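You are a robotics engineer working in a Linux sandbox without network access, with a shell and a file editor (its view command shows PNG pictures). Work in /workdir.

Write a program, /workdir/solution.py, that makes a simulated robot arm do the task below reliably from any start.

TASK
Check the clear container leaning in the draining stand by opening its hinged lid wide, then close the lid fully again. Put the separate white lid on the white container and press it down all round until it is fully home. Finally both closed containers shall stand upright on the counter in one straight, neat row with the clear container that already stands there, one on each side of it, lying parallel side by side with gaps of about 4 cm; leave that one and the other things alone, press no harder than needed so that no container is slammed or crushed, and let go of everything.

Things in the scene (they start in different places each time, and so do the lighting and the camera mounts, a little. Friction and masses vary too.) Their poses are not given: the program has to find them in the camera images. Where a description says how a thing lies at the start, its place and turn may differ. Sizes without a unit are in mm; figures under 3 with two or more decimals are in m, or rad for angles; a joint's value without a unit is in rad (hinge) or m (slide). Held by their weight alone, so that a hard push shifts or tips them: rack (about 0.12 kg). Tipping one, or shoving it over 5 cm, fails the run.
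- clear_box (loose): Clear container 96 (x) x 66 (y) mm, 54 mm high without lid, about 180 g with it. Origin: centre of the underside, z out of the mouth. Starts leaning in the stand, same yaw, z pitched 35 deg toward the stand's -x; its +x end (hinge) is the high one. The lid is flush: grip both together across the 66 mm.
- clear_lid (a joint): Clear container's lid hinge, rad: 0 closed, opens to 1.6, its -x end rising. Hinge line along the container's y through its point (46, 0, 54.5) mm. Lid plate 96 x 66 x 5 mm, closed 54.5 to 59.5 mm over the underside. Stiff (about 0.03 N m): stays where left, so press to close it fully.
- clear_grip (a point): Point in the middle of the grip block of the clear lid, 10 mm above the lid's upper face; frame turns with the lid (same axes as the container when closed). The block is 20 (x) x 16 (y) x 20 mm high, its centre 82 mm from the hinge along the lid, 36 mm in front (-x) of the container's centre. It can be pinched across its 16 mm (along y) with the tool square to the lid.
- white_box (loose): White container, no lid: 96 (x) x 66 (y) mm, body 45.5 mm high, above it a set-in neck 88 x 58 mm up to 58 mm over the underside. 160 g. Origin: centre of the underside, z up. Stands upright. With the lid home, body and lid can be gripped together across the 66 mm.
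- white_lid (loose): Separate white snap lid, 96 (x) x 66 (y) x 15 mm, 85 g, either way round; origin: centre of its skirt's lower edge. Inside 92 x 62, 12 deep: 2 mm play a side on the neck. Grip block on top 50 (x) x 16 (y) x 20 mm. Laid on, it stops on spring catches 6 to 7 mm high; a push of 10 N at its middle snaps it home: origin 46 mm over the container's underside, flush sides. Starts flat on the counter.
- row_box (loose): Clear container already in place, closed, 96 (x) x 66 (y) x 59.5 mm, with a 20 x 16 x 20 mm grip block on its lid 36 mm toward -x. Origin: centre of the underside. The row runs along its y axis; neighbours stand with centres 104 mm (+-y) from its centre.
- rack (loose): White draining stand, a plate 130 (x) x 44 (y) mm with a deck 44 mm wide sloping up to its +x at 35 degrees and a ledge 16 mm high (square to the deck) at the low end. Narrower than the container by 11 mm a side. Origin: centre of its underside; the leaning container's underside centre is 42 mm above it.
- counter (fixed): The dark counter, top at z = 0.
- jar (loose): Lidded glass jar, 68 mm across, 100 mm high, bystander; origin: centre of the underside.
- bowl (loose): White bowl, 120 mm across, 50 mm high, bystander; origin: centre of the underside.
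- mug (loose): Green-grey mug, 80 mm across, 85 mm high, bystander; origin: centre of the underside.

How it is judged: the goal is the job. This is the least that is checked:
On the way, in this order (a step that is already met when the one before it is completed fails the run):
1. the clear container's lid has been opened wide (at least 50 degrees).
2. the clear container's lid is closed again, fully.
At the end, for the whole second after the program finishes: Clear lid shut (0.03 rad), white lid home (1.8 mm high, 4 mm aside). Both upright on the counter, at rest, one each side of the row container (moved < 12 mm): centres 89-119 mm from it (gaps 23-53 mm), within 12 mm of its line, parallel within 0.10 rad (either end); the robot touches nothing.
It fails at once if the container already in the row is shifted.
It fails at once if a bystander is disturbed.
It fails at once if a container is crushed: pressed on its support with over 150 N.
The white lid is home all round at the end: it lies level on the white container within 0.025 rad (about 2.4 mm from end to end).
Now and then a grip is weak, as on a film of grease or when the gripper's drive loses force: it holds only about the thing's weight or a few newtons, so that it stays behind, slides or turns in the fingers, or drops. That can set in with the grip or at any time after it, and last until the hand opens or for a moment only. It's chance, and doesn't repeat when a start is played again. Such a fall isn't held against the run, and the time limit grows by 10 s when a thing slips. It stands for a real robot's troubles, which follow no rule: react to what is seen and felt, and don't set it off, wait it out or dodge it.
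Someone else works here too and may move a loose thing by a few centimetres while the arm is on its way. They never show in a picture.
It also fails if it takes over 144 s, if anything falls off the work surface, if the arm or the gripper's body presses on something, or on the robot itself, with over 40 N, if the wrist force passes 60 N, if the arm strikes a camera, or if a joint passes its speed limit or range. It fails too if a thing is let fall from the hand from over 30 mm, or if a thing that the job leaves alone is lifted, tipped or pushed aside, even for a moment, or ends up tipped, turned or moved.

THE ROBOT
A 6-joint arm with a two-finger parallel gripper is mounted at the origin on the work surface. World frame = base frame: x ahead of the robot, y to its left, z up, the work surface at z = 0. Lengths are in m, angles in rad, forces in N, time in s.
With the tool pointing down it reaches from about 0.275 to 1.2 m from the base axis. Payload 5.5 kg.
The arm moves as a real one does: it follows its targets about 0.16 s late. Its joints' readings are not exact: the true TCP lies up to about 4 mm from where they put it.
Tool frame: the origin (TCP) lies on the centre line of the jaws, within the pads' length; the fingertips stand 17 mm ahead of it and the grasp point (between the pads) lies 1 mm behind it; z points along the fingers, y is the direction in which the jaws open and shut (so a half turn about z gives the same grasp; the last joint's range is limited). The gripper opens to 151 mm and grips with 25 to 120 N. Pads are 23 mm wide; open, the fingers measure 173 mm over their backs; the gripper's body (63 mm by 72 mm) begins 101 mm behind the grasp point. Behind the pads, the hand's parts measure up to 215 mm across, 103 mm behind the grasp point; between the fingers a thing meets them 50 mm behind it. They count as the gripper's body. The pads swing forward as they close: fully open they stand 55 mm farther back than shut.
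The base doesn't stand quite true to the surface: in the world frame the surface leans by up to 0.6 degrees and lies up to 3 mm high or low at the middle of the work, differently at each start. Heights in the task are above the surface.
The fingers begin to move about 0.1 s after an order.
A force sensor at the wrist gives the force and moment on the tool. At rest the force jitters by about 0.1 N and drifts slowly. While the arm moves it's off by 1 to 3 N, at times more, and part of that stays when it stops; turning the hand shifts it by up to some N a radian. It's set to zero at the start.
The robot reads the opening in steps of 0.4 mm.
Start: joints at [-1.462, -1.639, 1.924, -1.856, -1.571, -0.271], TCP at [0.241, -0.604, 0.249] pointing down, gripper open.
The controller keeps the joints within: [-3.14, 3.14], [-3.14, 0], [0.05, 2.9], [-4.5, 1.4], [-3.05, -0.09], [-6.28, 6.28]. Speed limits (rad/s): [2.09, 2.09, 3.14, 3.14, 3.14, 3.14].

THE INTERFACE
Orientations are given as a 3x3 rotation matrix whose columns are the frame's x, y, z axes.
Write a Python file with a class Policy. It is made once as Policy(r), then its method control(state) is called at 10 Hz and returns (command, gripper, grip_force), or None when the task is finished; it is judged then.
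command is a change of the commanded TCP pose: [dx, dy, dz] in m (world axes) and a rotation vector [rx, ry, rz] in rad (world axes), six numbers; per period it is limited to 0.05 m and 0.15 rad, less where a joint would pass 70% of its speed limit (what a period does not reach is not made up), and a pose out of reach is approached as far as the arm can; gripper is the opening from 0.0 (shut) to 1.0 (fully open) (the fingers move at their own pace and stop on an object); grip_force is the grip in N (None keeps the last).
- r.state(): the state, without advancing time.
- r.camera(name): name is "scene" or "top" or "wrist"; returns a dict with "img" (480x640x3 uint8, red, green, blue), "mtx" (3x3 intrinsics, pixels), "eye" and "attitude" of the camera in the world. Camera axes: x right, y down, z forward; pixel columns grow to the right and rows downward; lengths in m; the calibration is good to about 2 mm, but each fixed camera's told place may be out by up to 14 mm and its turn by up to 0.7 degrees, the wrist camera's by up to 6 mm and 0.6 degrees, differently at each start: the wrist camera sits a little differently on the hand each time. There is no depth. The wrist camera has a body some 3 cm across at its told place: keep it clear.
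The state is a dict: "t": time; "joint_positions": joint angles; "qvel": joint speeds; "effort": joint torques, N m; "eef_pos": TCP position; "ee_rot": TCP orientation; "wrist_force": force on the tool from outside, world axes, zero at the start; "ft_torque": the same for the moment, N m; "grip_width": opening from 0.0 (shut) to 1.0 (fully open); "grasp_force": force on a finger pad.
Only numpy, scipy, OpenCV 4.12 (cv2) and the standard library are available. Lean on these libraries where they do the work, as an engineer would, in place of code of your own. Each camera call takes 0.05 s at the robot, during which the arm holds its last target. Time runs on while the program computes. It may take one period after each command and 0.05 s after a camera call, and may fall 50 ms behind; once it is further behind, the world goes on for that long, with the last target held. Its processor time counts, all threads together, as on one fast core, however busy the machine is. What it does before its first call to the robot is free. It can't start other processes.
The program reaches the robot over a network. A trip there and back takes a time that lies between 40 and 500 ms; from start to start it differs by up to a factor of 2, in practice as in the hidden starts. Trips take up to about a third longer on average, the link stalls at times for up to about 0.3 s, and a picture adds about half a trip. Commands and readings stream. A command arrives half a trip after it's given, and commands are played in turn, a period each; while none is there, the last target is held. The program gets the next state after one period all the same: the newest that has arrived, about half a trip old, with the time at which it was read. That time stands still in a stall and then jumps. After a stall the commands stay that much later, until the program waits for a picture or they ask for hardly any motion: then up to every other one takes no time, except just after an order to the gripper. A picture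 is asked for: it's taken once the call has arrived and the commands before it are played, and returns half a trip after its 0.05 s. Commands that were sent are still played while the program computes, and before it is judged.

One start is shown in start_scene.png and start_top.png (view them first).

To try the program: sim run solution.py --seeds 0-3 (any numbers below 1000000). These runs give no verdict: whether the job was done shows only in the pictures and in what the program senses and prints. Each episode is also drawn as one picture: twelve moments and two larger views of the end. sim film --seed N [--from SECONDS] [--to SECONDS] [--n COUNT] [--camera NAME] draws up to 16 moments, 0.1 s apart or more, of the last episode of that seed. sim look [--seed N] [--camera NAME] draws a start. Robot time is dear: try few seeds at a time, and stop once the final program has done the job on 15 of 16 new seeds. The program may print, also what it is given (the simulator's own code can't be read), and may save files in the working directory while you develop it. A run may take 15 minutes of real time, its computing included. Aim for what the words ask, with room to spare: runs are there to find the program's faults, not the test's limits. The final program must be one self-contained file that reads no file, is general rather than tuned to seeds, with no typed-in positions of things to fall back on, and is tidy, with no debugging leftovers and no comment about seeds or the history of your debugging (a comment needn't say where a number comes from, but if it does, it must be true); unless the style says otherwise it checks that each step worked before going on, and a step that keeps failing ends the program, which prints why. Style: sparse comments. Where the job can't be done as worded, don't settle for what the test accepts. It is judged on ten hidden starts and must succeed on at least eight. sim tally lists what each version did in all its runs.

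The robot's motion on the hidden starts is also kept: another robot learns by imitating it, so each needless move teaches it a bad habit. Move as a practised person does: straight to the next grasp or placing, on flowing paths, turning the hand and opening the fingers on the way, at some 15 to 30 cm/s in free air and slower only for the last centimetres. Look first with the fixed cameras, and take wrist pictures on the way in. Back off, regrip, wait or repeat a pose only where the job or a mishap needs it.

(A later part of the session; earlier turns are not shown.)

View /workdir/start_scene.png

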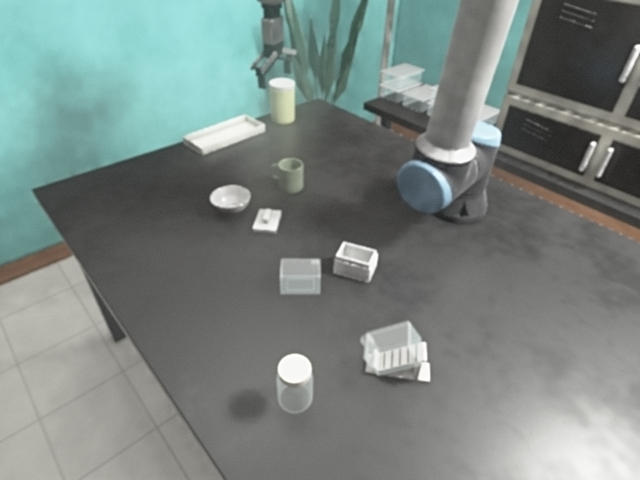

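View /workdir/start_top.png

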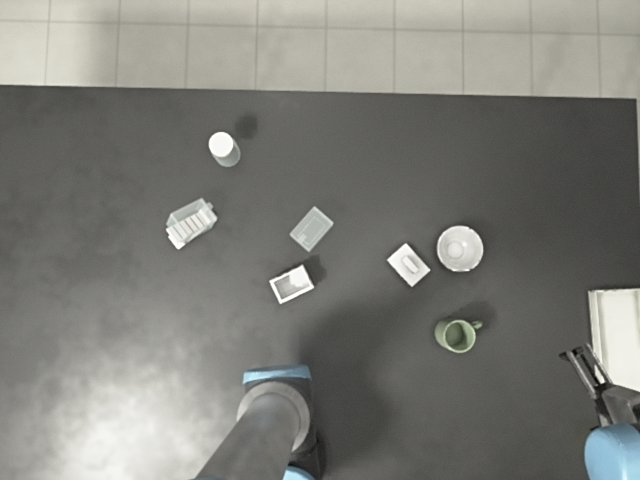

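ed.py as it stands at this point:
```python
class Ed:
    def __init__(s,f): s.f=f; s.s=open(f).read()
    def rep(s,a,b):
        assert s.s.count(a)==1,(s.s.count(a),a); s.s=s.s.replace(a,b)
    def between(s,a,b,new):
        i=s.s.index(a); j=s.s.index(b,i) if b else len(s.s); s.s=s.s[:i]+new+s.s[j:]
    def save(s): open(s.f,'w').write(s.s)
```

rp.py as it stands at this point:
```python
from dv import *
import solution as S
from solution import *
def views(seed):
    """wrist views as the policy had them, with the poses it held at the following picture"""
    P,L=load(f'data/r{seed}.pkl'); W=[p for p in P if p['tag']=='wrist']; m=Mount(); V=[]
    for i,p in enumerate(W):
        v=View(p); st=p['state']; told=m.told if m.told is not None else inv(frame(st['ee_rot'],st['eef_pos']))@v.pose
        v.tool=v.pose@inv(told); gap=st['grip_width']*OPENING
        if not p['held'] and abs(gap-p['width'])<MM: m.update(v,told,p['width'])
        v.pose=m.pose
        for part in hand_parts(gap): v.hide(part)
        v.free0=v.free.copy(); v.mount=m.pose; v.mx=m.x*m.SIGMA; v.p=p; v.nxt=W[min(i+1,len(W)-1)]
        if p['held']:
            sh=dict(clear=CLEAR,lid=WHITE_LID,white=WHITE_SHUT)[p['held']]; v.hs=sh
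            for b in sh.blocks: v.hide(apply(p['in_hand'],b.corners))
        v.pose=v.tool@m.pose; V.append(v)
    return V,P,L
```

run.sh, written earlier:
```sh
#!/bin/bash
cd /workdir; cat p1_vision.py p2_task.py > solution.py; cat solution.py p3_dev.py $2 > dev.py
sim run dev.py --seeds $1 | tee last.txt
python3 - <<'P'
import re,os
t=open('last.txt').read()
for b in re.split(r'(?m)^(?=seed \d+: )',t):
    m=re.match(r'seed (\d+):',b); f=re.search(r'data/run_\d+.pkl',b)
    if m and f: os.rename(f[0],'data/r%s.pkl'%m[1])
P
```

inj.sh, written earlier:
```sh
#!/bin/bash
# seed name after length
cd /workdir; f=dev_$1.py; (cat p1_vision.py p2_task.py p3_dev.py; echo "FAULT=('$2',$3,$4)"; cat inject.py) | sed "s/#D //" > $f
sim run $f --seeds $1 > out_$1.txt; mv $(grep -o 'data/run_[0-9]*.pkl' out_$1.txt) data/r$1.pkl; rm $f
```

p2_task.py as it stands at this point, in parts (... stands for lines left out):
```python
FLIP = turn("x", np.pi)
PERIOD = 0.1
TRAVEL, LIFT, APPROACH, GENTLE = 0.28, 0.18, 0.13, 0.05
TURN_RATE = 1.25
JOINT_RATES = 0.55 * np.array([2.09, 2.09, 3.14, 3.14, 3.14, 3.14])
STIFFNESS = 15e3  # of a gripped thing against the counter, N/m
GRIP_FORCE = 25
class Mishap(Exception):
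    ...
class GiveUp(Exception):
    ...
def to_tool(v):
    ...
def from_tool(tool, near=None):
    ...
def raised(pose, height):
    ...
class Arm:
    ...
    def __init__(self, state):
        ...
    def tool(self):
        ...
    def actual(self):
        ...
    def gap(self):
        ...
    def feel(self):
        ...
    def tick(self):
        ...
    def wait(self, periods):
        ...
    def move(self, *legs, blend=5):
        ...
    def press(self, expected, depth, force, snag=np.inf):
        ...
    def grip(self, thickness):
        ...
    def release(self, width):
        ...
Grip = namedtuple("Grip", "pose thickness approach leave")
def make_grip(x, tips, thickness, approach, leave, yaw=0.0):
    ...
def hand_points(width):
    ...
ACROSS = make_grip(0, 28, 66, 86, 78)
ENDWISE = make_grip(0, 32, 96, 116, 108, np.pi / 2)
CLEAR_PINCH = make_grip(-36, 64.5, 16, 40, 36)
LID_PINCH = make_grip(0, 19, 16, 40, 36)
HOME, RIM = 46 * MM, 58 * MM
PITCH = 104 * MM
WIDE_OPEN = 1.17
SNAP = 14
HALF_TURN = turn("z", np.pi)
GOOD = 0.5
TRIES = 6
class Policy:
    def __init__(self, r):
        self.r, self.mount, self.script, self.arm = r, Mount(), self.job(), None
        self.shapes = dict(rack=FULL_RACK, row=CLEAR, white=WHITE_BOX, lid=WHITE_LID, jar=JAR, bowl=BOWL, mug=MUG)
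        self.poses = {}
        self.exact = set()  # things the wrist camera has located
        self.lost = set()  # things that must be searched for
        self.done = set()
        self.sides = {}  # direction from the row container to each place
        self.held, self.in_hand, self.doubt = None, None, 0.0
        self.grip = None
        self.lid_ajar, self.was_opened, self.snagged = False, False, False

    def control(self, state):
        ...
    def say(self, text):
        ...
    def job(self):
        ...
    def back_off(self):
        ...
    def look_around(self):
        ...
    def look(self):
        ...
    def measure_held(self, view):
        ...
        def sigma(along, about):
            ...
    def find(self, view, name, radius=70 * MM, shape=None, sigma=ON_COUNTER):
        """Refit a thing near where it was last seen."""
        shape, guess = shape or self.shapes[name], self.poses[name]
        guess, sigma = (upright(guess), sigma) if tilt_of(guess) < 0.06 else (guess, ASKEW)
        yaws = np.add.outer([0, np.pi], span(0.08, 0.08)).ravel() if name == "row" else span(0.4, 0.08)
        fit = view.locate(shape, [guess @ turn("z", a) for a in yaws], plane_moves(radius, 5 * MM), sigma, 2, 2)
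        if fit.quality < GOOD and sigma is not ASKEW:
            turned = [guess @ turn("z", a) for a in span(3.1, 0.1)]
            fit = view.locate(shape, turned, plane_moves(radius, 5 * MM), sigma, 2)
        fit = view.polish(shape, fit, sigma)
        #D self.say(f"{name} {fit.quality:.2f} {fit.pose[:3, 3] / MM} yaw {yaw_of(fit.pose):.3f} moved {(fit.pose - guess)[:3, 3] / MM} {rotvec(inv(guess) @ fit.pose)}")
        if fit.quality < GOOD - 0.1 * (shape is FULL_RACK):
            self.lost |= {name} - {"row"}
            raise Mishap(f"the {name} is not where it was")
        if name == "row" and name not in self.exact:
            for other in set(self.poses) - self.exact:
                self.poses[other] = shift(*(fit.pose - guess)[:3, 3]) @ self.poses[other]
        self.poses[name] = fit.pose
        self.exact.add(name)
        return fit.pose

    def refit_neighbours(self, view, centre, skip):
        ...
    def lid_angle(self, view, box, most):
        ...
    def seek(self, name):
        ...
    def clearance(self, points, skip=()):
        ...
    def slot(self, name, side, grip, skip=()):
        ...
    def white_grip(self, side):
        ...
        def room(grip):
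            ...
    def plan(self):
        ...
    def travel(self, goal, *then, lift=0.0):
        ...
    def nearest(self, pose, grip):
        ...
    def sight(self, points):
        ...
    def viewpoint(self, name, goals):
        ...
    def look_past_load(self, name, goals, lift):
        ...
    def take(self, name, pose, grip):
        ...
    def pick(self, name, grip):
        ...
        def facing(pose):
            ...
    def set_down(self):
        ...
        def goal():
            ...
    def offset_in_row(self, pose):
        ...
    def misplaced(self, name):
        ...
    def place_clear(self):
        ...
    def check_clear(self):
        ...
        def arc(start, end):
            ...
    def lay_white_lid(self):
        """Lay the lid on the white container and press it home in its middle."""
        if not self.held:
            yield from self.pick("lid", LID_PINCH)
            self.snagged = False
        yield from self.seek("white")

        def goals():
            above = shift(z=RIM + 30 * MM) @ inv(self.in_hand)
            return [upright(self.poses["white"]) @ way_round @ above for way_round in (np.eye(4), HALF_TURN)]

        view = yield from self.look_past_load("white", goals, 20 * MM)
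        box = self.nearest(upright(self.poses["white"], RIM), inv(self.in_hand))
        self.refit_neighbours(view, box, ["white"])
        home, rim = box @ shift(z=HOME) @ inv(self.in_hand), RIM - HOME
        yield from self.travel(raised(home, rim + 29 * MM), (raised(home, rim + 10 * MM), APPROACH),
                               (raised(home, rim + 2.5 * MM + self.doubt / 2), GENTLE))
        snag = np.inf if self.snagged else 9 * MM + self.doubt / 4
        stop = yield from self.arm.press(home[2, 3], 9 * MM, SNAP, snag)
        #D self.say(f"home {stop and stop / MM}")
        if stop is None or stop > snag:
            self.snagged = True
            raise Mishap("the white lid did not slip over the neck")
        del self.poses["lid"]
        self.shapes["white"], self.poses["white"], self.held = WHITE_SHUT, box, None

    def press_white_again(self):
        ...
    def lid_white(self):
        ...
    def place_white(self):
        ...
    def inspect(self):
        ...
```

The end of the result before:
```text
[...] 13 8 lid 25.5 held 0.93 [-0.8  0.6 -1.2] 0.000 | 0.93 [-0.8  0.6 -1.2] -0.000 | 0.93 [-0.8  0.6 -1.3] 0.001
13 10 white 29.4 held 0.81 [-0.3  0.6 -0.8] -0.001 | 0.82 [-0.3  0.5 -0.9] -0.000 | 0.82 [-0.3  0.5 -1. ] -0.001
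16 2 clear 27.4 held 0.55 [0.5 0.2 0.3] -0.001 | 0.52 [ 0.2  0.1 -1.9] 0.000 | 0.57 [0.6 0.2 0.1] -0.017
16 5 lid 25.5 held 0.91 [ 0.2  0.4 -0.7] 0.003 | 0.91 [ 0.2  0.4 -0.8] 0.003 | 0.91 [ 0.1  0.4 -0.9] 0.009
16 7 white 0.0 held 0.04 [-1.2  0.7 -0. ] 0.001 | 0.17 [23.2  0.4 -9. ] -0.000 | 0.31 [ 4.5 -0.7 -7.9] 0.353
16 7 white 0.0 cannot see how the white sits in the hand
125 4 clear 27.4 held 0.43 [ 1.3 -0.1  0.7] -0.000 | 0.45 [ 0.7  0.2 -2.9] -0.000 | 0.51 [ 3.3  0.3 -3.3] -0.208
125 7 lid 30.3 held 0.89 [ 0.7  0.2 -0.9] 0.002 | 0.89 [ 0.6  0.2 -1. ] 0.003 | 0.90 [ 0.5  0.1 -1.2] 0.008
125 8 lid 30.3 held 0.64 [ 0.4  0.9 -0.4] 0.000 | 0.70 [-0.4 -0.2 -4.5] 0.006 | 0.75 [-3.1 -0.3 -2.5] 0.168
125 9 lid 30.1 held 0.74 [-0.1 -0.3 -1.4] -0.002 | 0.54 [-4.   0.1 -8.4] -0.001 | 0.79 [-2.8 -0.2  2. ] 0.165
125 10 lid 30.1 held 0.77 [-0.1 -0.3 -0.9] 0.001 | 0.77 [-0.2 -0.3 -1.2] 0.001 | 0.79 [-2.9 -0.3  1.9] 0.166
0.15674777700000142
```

```bash
cd /workdir && python3 - <<'P'
from ed import Ed
e=Ed('p2_task.py')
e.rep('''            self.snagged = False
        yield from self.seek("white")
''','''            self.snagged = False
''')
e.save()
P
./inj.sh 16 white 10 8 & ./run.sh 74; wait; cat out_16.txt
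```

```text
seed 74: ran (49.66 s, 2.35 s of it while the program computed)
  peaks (forces smoothed over 0.04 s; joint_speed as a share of its limit): {'wrist_N': 18.81, 'joint_speed': 0.39}
  printed:
    data/run_1799220722417705.pkl
       1.4 s  plan 1 True 2.3
       5.2 s  lid 0.94 [ 516.279 -287.848    5.189] yaw -3.054 moved [13.096 20.123  4.117] [-0.001  0.004  0.003]
       9.7 s  held 0.81 [-0.331  0.163 -1.878] 0.001 | 0.83 [-0.443  0.071 -2.544] 0.001 | 0.81 [-0.566  0.11   0.937] 0.153
       9.7 s  white 0.81 [537.914 -30.292   0.24 ] yaw -1.795 moved [ 9.121 18.581  0.198] [0.001 0.002 0.011]
      15.7 s  home 1.1315112158929719
      16.8 s    lid check 0.81 [-0.223 -0.621  1.186] [0.002 0.001 0.001]
      16.8 s  white 0.91 [538.337 -31.185   1.146] yaw 1.347 moved [ 0.519 -0.771  0.906] [-0.     0.005  0.   ]
      20.6 s  held 0.75 [-0.632  0.083 -1.126] 0.003 | 0.77 [-0.715  0.021 -1.36 ] 0.004 | 0.77 [-0.832 -0.021 -1.386] 0.006
      20.6 s  row 0.85 [641.328  60.114  -0.686] yaw 2.279 moved [10.429 20.015 -1.902] [-0.002  0.001  0.005]
      20.6 s    neighbour jar 0.90 [-0.822  0.617  0.371]
      20.6 s  room 1.8
      20.6 s  something is in the way: the white goes 15 mm off its place
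      25.4 s  touch -1.9158651941093217
      27.9 s  rack 0.84 [556.31  383.556  -3.247] yaw 2.566 moved [-11.316 -16.298   0.097] [-0.002 -0.003 -0.01 ]
      34.0 s  held 0.57 [-1.574  0.364 -0.924] 0.001 | 0.56 [-1.643  0.282 -1.26 ] 0.001 | 0.57 [-1.663  0.329 -1.149] 0.004
      34.0 s  row 0.70 [640.101  58.682  -0.425] yaw 2.271 moved [-1.149 -1.4    0.262] [ 0.003  0.002 -0.008]
      34.0 s  room 15.3
      37.5 s  touch -0.11972273786756138
      39.4 s  clear 0.78 [560.723  -7.682  -0.405] yaw -0.868 moved [ 0.097  0.509 -0.86 ] [-0.    -0.003  0.002]
      39.4 s  angle 0.0 0.0
      39.4 s    clear in row: 0.3 0.4 0.002
      46.0 s  shut 0.23992985800068423
      48.0 s  row 0.78 [640.738  60.517   0.454] yaw 2.276 moved [0.606 1.665 0.879] [-0.003  0.003  0.005]
      48.0 s  white 0.77 [705.585 128.489  -0.448] yaw 2.288 moved [0.308 1.733 1.154] [ 0.    -0.001  0.009]
      48.0 s    white in row: 9.5 10.4 0.012
      48.0 s  clear 0.80 [561.959  -7.469  -1.034] yaw -0.865 moved [ 1.324  0.088 -0.628] [-0.001 -0.001  0.004]
      48.0 s    clear in row: 0.8 0.1 0.001
      48.0 s  angle 0.0
      48.0 s  done
seed 74 drawn, picture: /workdir/pics/film_52_74.png
1 run
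seed 16: ran (75.95 s, 4.32 s of it while the program computed)
  peaks (forces smoothed over 0.04 s; joint_speed as a share of its limit): {'wrist_N': 18.49, 'joint_speed': 0.52}; upsets: ['white_box was moved 20 mm at 4.7 s']
  printed:
    data/run_1799220722531553.pkl
       2.3 s  plan -1 False 15.4
       7.9 s  rack 0.79 [618.502 319.028  -2.234] yaw 1.998 moved [ 9.81  13.325 -2.724] [-0.005 -0.001  0.003]
      13.9 s  held 0.55 [0.501 0.21  0.3  ] -0.000 | 0.52 [ 0.183  0.097 -1.879] 0.000 | 0.58 [0.658 0.188 0.078] -0.020
      13.9 s  row 0.79 [675.761 -47.421  -1.53 ] yaw 1.737 moved [ 9.782 13.503 -2.516] [ 0.002 -0.002  0.005]
      13.9 s  room 15.4
      18.2 s  touch -0.22199169604350533
      20.3 s  clear 0.81 [778.752 -29.827  -1.676] yaw -1.407 moved [ 0.305  0.506 -0.924] [ 0.001 -0.003 -0.002]
      20.3 s  angle 0.0 0.0
      20.3 s    clear in row: 0.4 0.4 -0.002
      27.8 s  shut 0.46312978365296853
      30.9 s  lid 0.93 [ 473.885 -114.487    2.168] yaw -0.722 moved [ 1.654 -2.307  3.52 ] [-0.002  0.004  0.003]
      34.9 s  held 0.91 [ 0.222  0.436 -0.71 ] 0.003 | 0.91 [ 0.2    0.427 -0.814] 0.003 | 0.91 [ 0.132  0.408 -0.9  ] 0.008
      34.9 s  white 0.74 [ 403.502 -338.041    3.553] yaw -0.155 moved [21.026 -5.011  5.627] [-0.005  0.002  0.003]
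      44.1 s  home -0.8350288035186143
      45.5 s    lid check 0.79 [ 0.386 -0.319 -0.326] [ 0.002  0.001 -0.   ]
      45.5 s  white 0.90 [ 403.827 -338.145    3.103] yaw -0.155 moved [ 0.161 -0.388 -0.448] [-0.     0.002 -0.   ]
    INJECT 48.4083
      50.0 s  held 0.01 [ 0.516 -0.     0.003] -0.000 | 0.09 [-8.003  3.942  7.725] -0.000 | 0.09 [-41.407   0.      9.604] 0.685
      50.0 s  cannot see how the white sits in the hand
      50.0 s  row 0.65 [676.871 -47.692  -0.514] yaw 1.736 moved [ 0.996 -0.18   1.015] [-0.003 -0.002 -0.001]
      50.0 s  room 15.4
      51.0 s  place_white: it slipped out of the fingers
      53.1 s  seek [np.float64(0.03), np.float64(0.03)] [680.239 -32.63   -0.132] 0.00
      53.1 s  lid_white: cannot find the white
      58.0 s  seek [np.float64(0.83), np.float64(0.44)] [ 497.529 -189.952    3.242] 0.00
      60.9 s  white 0.85 [ 496.469 -189.418    2.359] yaw -0.837 moved [-1.025  0.543 -0.882] [-0.     0.014 -0.001]
      64.7 s    lid check 0.83 [ 0.764  0.525 -0.907] [0.003 0.002 0.003]
      64.7 s  white 0.89 [ 497.679 -190.088    2.466] yaw -0.834 moved [ 0.715 -0.153 -1.012] [-0.001  0.003  0.003]
      68.4 s  held 0.82 [-0.15   0.521 -0.761] -0.002 | 0.83 [-0.16   0.493 -0.856] -0.003 | 0.83 [-0.161  0.526 -0.907] -0.003
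      68.4 s  row 0.66 [676.838 -47.756  -0.518] yaw 1.735 moved [ 0.119  0.083 -0.003] [-0.004 -0.002 -0.001]
      68.4 s  room 15.4
      71.8 s  touch 0.6520426256448469
      74.2 s  row 0.78 [676.297 -47.455  -0.942] yaw 1.735 moved [-0.379  0.443 -0.424] [-0.002 -0.001  0.   ]
      74.2 s  white 0.83 [573.95  -63.712   0.556] yaw -1.408 moved [-0.117  1.14  -0.578] [-0.001  0.001 -0.001]
      74.2 s    white in row: 0.8 0.5 -0.001
      74.2 s  clear 0.55 [781.031 -31.163  -7.024] yaw -1.405 moved [ 2.336 -1.472 -5.348] [ 0.002 -0.001  0.002]
      74.2 s    clear in row: 1.0 2.1 0.002
      74.2 s  angle 0.0
      74.2 s  done
seed 16 drawn, picture: /workdir/pics/film_51_16.png
1 run
```

```bash
cd /workdir && cat > t22.py <<'P'
from rp import *
import sys
I=[]
for s in map(int,sys.argv[1:]):
    V,P,L=views(s); v=V[-1]; p=v.p['poses']
    I.append(draw(v,[(CLEAR,p['clear']),(CLEAR,p['row']),(WHITE_SHUT,p['white'])],k=1))
tile(I,2)
P
python3 t22.py 16 74 5 8
```

View /workdir/m.png

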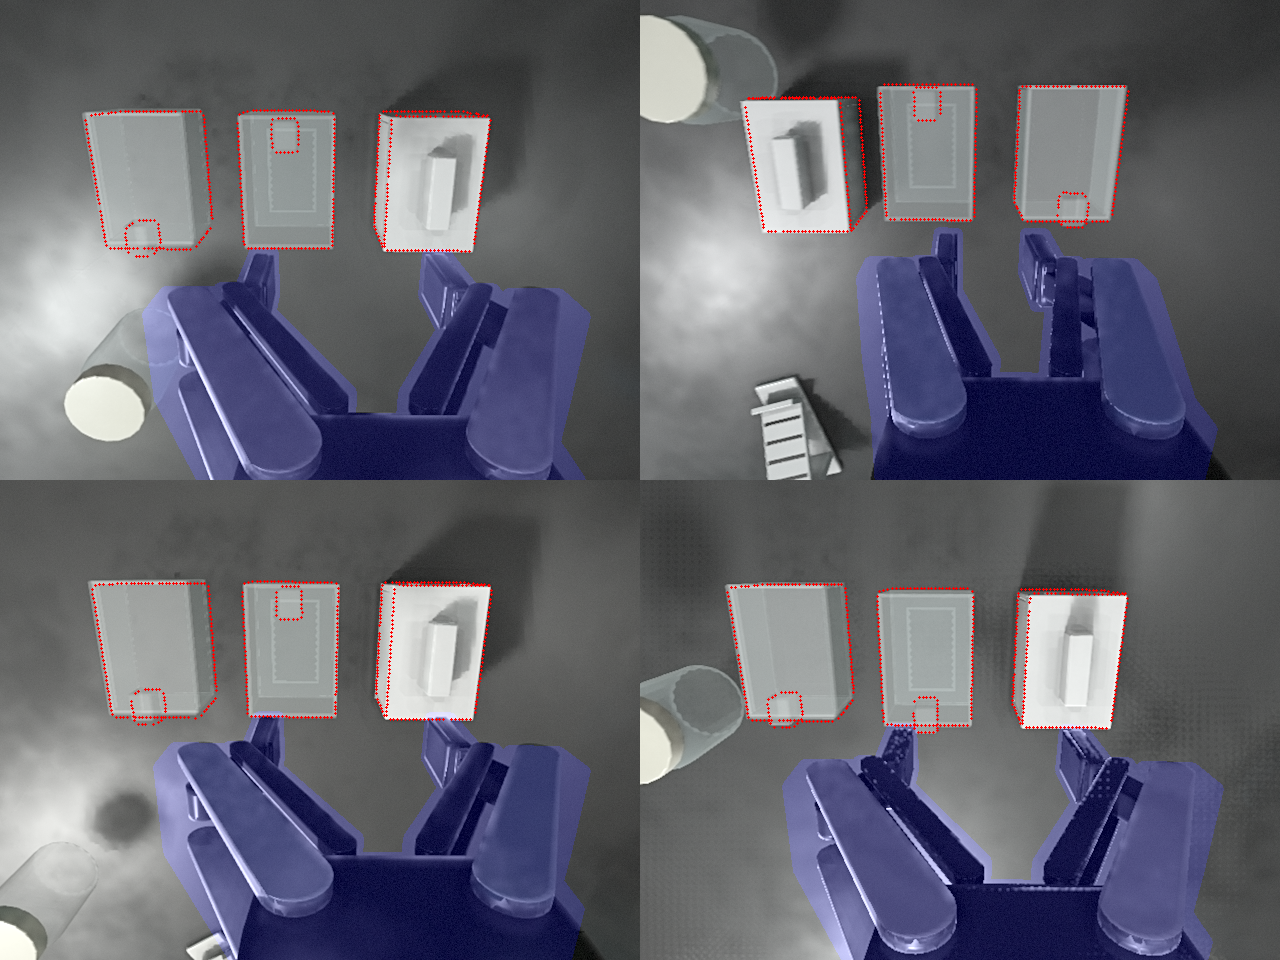

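```bash
cd /workdir && cat > t23.py <<'P'
from rp import *
import copy
np.set_printoptions(precision=1,suppress=True)
for s in [0,1,2,3,4,5,6,7,8,9,10,11,13,16,74]:
    V,P,L=views(s); v=V[-1]; p=v.p['poses']
    if 'clear' not in p or 'lid' in p: continue
    pol=S.Policy(None); pol.poses=dict(p); pol.exact=set(p); pol.shapes.update(clear=CLEAR,white=WHITE_SHUT); out=[]
    pol.say=lambda t:out.append(t)
    try: pol.find(v,'clear',0.05,sigma=LEVEL_KNOWN)
    except Mishap: pass
    g=upright(p['clear']); f=v.refine(CLEAR,g,LEVEL_KNOWN,(4,3,2)); f2=v.polish(CLEAR,f,ON_COUNTER)
    print(s,out[0][:100],'| direct %.2f'%f.quality,(f.pose-g)[:3,3]/MM,'%.2f'%f2.quality,(f2.pose-g)[:3,3]/MM, pol.lid_angle(v,pol.poses['clear'],0.3))
P
python3 t23.py
```

```text
Traceback (most recent call last):
  File "/workdir/t23.py", line 12, in <module>
    print(s,out[0][:100],'| direct %.2f'%f.quality,(f.pose-g)[:3,3]/MM,'%.2f'%f2.quality,(f2.pose-g)[:3,3]/MM, pol.lid_angle(v,pol.poses['clear'],0.3))
            ~~~^^^
IndexError: list index out of range
```

```bash
cd /workdir && cat p1_vision.py p2_task.py | sed "s/#D //" > solution.py; python3 t23.py
```

```text
0 clear 0.74 [745.7 -14.6   0.7] yaw -0.885 moved [3.  0.6 0.5] [ 0. -0. -0.] | direct 0.69 [ 2.6  4.1 -7.2] 0.70 [ 2.8  4.5 -8.3] 0.0
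1 clear 0.62 [786.6 -73.5  -5.6] yaw 1.323 moved [ 1.8  0.8 -0.2] [ 0. -0. -0.] | direct 0.55 [ 1.6  1.2 -3.4] 0.61 [ 4.9  3.5 -9.2] 0.0
2 clear 0.72 [656.8 117.7  -2.6] yaw -0.005 moved [ 2.5  0.8 -0.4] [-0. -0. -0.] | direct 0.54 [-0.9  0.8 -0.2] 0.72 [ 2.5  0.7 -0.2] 0.0
3 clear 0.67 [606.1  70.6 -13.7] yaw -0.549 moved [ 1.2  5.  -9.2] [ 0. -0. -0.] | direct 0.66 [ 1.1  4.5 -7.9] 0.67 [ 1.3  5.1 -9.4] 0.0
4 clear 0.80 [ 718.5 -187.6   -1.2] yaw 1.260 moved [ 0.4 -0.   0.1] [ 0.  0. -0.] | direct 0.80 [0.3 0.  0.3] 0.80 [0.3 0.  0.3] 0.0
5 clear 0.71 [662.1 -67.4  -5.7] yaw -1.417 moved [ 2.7 -1.9 -1. ] [-0.  0.  0.] | direct 0.63 [ 2.7 -1.3 -4.3] 0.72 [ 2.5 -1.9 -0.5] 0.0
6 clear 0.66 [699.8 -77.5  -3. ] yaw -0.305 moved [ 1.7  1.3 -1.3] [-0.  0.  0.] | direct 0.65 [ 1.8  1.1 -0.8] 0.68 [ 1.4  1.4 -1.5] 0.0
7 clear 0.78 [567.3  62.7  -1. ] yaw 0.947 moved [-3.5  0.2 -0.6] [ 0. -0.  0.] | direct 0.53 [-1.5 -1.2 -0.3] 0.78 [-3.4  0.2 -0.3] 0.0
8 clear 0.65 [719.4  15.5  -3.2] yaw -1.167 moved [ 1.5 -1.1  0.4] [-0.  0.  0.] | direct 0.65 [ 1.5 -1.2  0.6] 0.66 [ 1.5 -1.1  0.5] 0.0
9 clear 0.72 [564.8 -70.5  -3.7] yaw 0.846 moved [-0.1  0.8 -0.3] [ 0.  0. -0.] | direct 0.71 [-0.1  0.7 -0.1] 0.73 [-0.3  0.7 -0.3] 0.0
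10 clear 0.80 [697.2  45.9  -1.2] yaw -0.820 moved [ 1.7 -2.2  1.6] [ 0.  0. -0.] | direct 0.80 [ 1.8 -2.2  1.5] 0.80 [ 1.8 -2.2  1.4] 0.0
11 clear 0.71 [ 695.1 -255.8    1. ] yaw 0.820 moved [ 0.2 -0.5  3.3] [ 0. -0.  0.] | direct 0.71 [ 0.3 -0.8  2.4] 0.71 [ 0.3 -0.7  2.8] 0.0
13 clear 0.68 [ 677.5 -160.5   -4.7] yaw -0.176 moved [ 0.3 -0.  -1. ] [ 0.  0. -0.] | direct 0.67 [ 0.4  0.1 -0.7] 0.69 [ 0.1  0.1 -1. ] 0.0
16 clear 0.55 [781.  -31.2  -7. ] yaw -1.405 moved [ 2.3 -1.5 -5.3] [ 0. -0.  0.] | direct 0.45 [ 2.4  1.3 -6.4] 0.58 [ 2.7 -1.5 -5.5] 0.0
74 clear 0.80 [562.   -7.5  -1. ] yaw -0.865 moved [ 1.3  0.1 -0.6] [-0. -0.  0.] | direct 0.80 [ 1.3  0.1 -0.8] 0.80 [ 1.3 -0.  -0.9] 0.0
```

```bash
cd /workdir && python3 - <<'P'
from ed import Ed
e=Ed('p2_task.py')
e.rep('if fit.quality < GOOD - 0.1 * (shape is FULL_RACK):','if fit.quality < GOOD - 0.1 * (name in ("rack", "clear")):')
e.save()
P
cat p1_vision.py p2_task.py p3_dev.py | sed "s/#D //" > base.py
sed 's/stop = yield from self.arm.press(home\[2, 3\], 9 \* MM, SNAP, snag)/stop = yield from self.arm.press(home[2, 3] + 6 * MM, 1 * MM, 2, np.inf); stop = stop or 0/' base.py > dev_a.py
sed 's/        home, rim = box @ shift(z=HOME) @ inv(self.in_hand), RIM - HOME/        self.k = getattr(self, "k", 0) + 1; self.snagged |= self.k == 1\n        home, rim = box @ shift(x=0.006 * (self.k == 1), z=HOME) @ inv(self.in_hand), RIM - HOME/' base.py > dev_b.py
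diff base.py dev_a.py; diff base.py dev_b.py
sim run dev_a.py --seeds 20 > out_20.txt & sim run dev_b.py --seeds 21 > out_21.txt; wait
for s in 20 21; do mv $(grep -o 'data/run_[0-9]*.pkl' out_$s.txt) data/r$s.pkl; cat out_$s.txt; done
```

```text
1136c1136
<         stop = yield from self.arm.press(home[2, 3], 9 * MM, SNAP, snag)
---
>         stop = yield from self.arm.press(home[2, 3] + 6 * MM, 1 * MM, 2, np.inf); stop = stop or 0
1132c1132,1133
<         home, rim = box @ shift(z=HOME) @ inv(self.in_hand), RIM - HOME
---
>         self.k = getattr(self, "k", 0) + 1; self.snagged |= self.k == 1
>         home, rim = box @ shift(x=0.006 * (self.k == 1), z=HOME) @ inv(self.in_hand), RIM - HOME
seed 20: ran (60.55 s, 2.66 s of it while the program computed)
  peaks (forces smoothed over 0.04 s; joint_speed as a share of its limit): {'wrist_N': 19.85, 'joint_speed': 0.53}; upsets: ['white_box was moved 26 mm at 4.2 s']
  printed:
    data/run_1799220837747050.pkl
       1.5 s  plan -1 False 15.3
       6.8 s  rack 0.76 [549.532 228.788  -4.444] yaw 2.149 moved [ 5.986 10.345 -5.024] [-0.01   0.006 -0.011]
      14.0 s  held 0.62 [ 0.824  0.441 -0.149] -0.001 | 0.62 [ 0.809  0.417 -0.255] -0.001 | 0.62 [ 0.885  0.538 -0.237] -0.008
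      14.0 s  row 0.80 [576.879  -8.576  -2.224] yaw -2.421 moved [ 2.322 10.832 -3.14 ] [ 0.004 -0.003 -0.008]
      14.0 s  room 15.4
      18.1 s  touch -0.8203628418471178
      20.1 s  clear 0.74 [508.165  69.862  -2.552] yaw 0.721 moved [-0.048  0.045 -0.507] [ 0.001  0.001 -0.   ]
      20.1 s  angle 0.0 0.0
      20.1 s    clear in row: 0.0 0.1 -0.000
      27.2 s  shut 0.26469386041862164
      29.2 s  lid 0.94 [425.33  -20.678   0.176] yaw -2.080 moved [2.409 1.879 2.226] [ 0.    -0.007  0.009]
      33.8 s  held 0.86 [-0.163  0.588 -1.255] 0.005 | 0.87 [-0.244  0.556 -1.559] 0.005 | 0.81 [-0.417  0.621  1.684] 0.164
      33.8 s  white 0.77 [ 425.484 -300.423    1.547] yaw -2.796 moved [-21.106  20.237   3.691] [ 0.002  0.001 -0.004]
      39.1 s  home 0
      40.1 s    lid check 0.82 [0.189 0.075 5.363] [-0.005 -0.001 -0.001]
      40.1 s  lid_white: the white lid is not home all round
      42.0 s  white 0.83 [ 425.557 -299.99     8.593] yaw 0.343 moved [0.15  0.316 7.046] [-0.     0.01  -0.003]
      49.8 s    lid check 0.83 [-0.105  0.126 -2.191] [-0.002 -0.01   0.004]
      49.8 s  white 0.90 [ 425.692 -299.836    1.014] yaw 0.347 moved [-0.338 -0.018 -2.594] [-0.001 -0.002  0.004]
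      53.8 s  held 0.76 [ 0.14   0.453 -0.748] 0.001 | 0.76 [ 0.109  0.421 -0.877] 0.001 | 0.76 [ 0.086  0.337 -0.886] 0.002
      53.8 s  row 0.80 [576.956  -7.325  -1.876] yaw 0.719 moved [0.105 0.993 0.348] [-0.002 -0.     3.14 ]
      53.8 s  room 15.3
      56.7 s  touch 1.1230374685485545
      58.8 s  row 0.81 [576.762  -7.481  -1.625] yaw -2.421 moved [-0.248 -0.206  0.252] [-0.012  0.004 -3.141]
      58.8 s  white 0.81 [644.834 -85.426   0.803] yaw 0.724 moved [-0.713  0.071  0.556] [-0.002  0.001  0.004]
      58.8 s    white in row: 0.6 0.6 0.004
      58.8 s  clear 0.76 [508.472  71.191  -2.325] yaw 0.722 moved [0.259 1.337 0.227] [-0.     0.     0.001]
      58.8 s    clear in row: 0.2 0.3 0.002
      58.8 s  angle 0.0
      58.8 s  done
seed 20 drawn, picture: /workdir/pics/film_53_20.png
1 run
seed 21: ran (64.42 s, 2.64 s of it while the program computed)
  peaks (forces smoothed over 0.04 s; joint_speed as a share of its limit): {'wrist_N': 23.22, 'joint_speed': 0.47}
  printed:
    data/run_1799220837667551.pkl
       1.6 s  plan -1 False 15.4
       6.8 s  rack 0.77 [557.172 246.562  -1.799] yaw 1.463 moved [-11.425 -14.14   -3.104] [ 0.009  0.006 -0.002]
      11.5 s  held 0.60 [-0.302  0.338 -0.3  ] -0.002 | 0.60 [-0.302  0.341 -0.268] -0.002 | 0.56 [ 0.181  0.249 -1.332] -0.066
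      11.5 s  row 0.75 [597.288 -33.619  -2.355] yaw -2.972 moved [-13.747 -11.817  -2.83 ] [ 0.    -0.001  0.003]
      11.5 s  room 15.4
      15.2 s  touch -0.061322303058629346
      17.2 s  clear 0.79 [579.546  68.134  -2.923] yaw 0.173 moved [-0.215 -0.778 -1.507] [-0.002  0.011  0.003]
      17.2 s  angle 0.0 0.0
      17.2 s    clear in row: 0.3 0.7 0.003
      24.4 s  shut 0.10325434539622258
      27.2 s  lid 0.96 [486.222 -63.029   1.724] yaw -1.291 moved [3.363 1.919 3.433] [-0.002 -0.002  0.006]
      31.8 s  held 0.87 [ 0.327  0.139 -1.129] 0.002 | 0.87 [ 0.248  0.135 -1.347] 0.003 | 0.87 [ 0.125  0.092 -1.503] 0.011
      31.8 s  white 0.83 [ 540.428 -376.453    2.769] yaw -3.027 moved [4.069 3.855 4.528] [ 0.007 -0.009  0.004]
      38.1 s  home 3.4288590078355163
      39.3 s    lid check 0.92 [ 1.949 -0.869  3.74 ] [-0.024  0.148  0.   ]
      39.3 s  lid_white: the white lid is caught on the rim
      41.1 s  lid 0.95 [ 543.714 -376.89    53.541] yaw 0.116 moved [ 0.757 -0.252  1.036] [ 0.001 -0.007 -0.   ]
      45.0 s  held 0.90 [-0.253  0.65  -1.212] 0.003 | 0.90 [-0.317  0.623 -1.45 ] 0.003 | 0.91 [-0.362  0.616 -1.486] 0.010
      45.0 s  white 0.89 [ 541.96  -376.708    1.384] yaw 0.115 moved [ 1.038 -0.712 -1.381] [-0.004 -0.005  0.   ]
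      52.8 s  home -0.1705792388432964
      53.9 s    lid check 0.79 [ 0.343 -0.683  0.848] [-0.003  0.004 -0.001]
      53.9 s  white 0.88 [ 541.97  -377.123    2.334] yaw 0.114 moved [ 0.343 -0.61   0.951] [-0.     0.002 -0.001]
      57.9 s  held 0.83 [-0.596  0.675 -1.076] 0.001 | 0.84 [-0.618  0.629 -1.205] 0.001 | 0.84 [-0.627  0.612 -1.208] 0.001
      57.9 s  row 0.71 [599.193 -32.227  -3.101] yaw -2.975 moved [ 1.881  1.37  -0.746] [-0.001 -0.007 -0.002]
      57.9 s  room 15.3
      60.6 s  touch 1.8773680426107386
      62.6 s  row 0.71 [597.829 -32.842  -2.299] yaw -2.975 moved [-1.728 -0.603  0.803] [-0.003 -0.005  0.   ]
      62.6 s  white 0.75 [ 617.33  -135.422    0.352] yaw 0.170 moved [ 0.477 -0.631  0.577] [-0.004  0.001  0.003]
      62.6 s    white in row: 1.9 0.2 0.003
      62.6 s  clear 0.60 [582.619  68.368  -2.454] yaw 0.171 moved [2.537 0.026 0.472] [-0.001  0.    -0.002]
      62.6 s    clear in row: 1.6 1.5 0.004
      62.6 s  angle 0.0
      62.6 s  done
seed 21 drawn, picture: /workdir/pics/film_54_21.png
1 run
```

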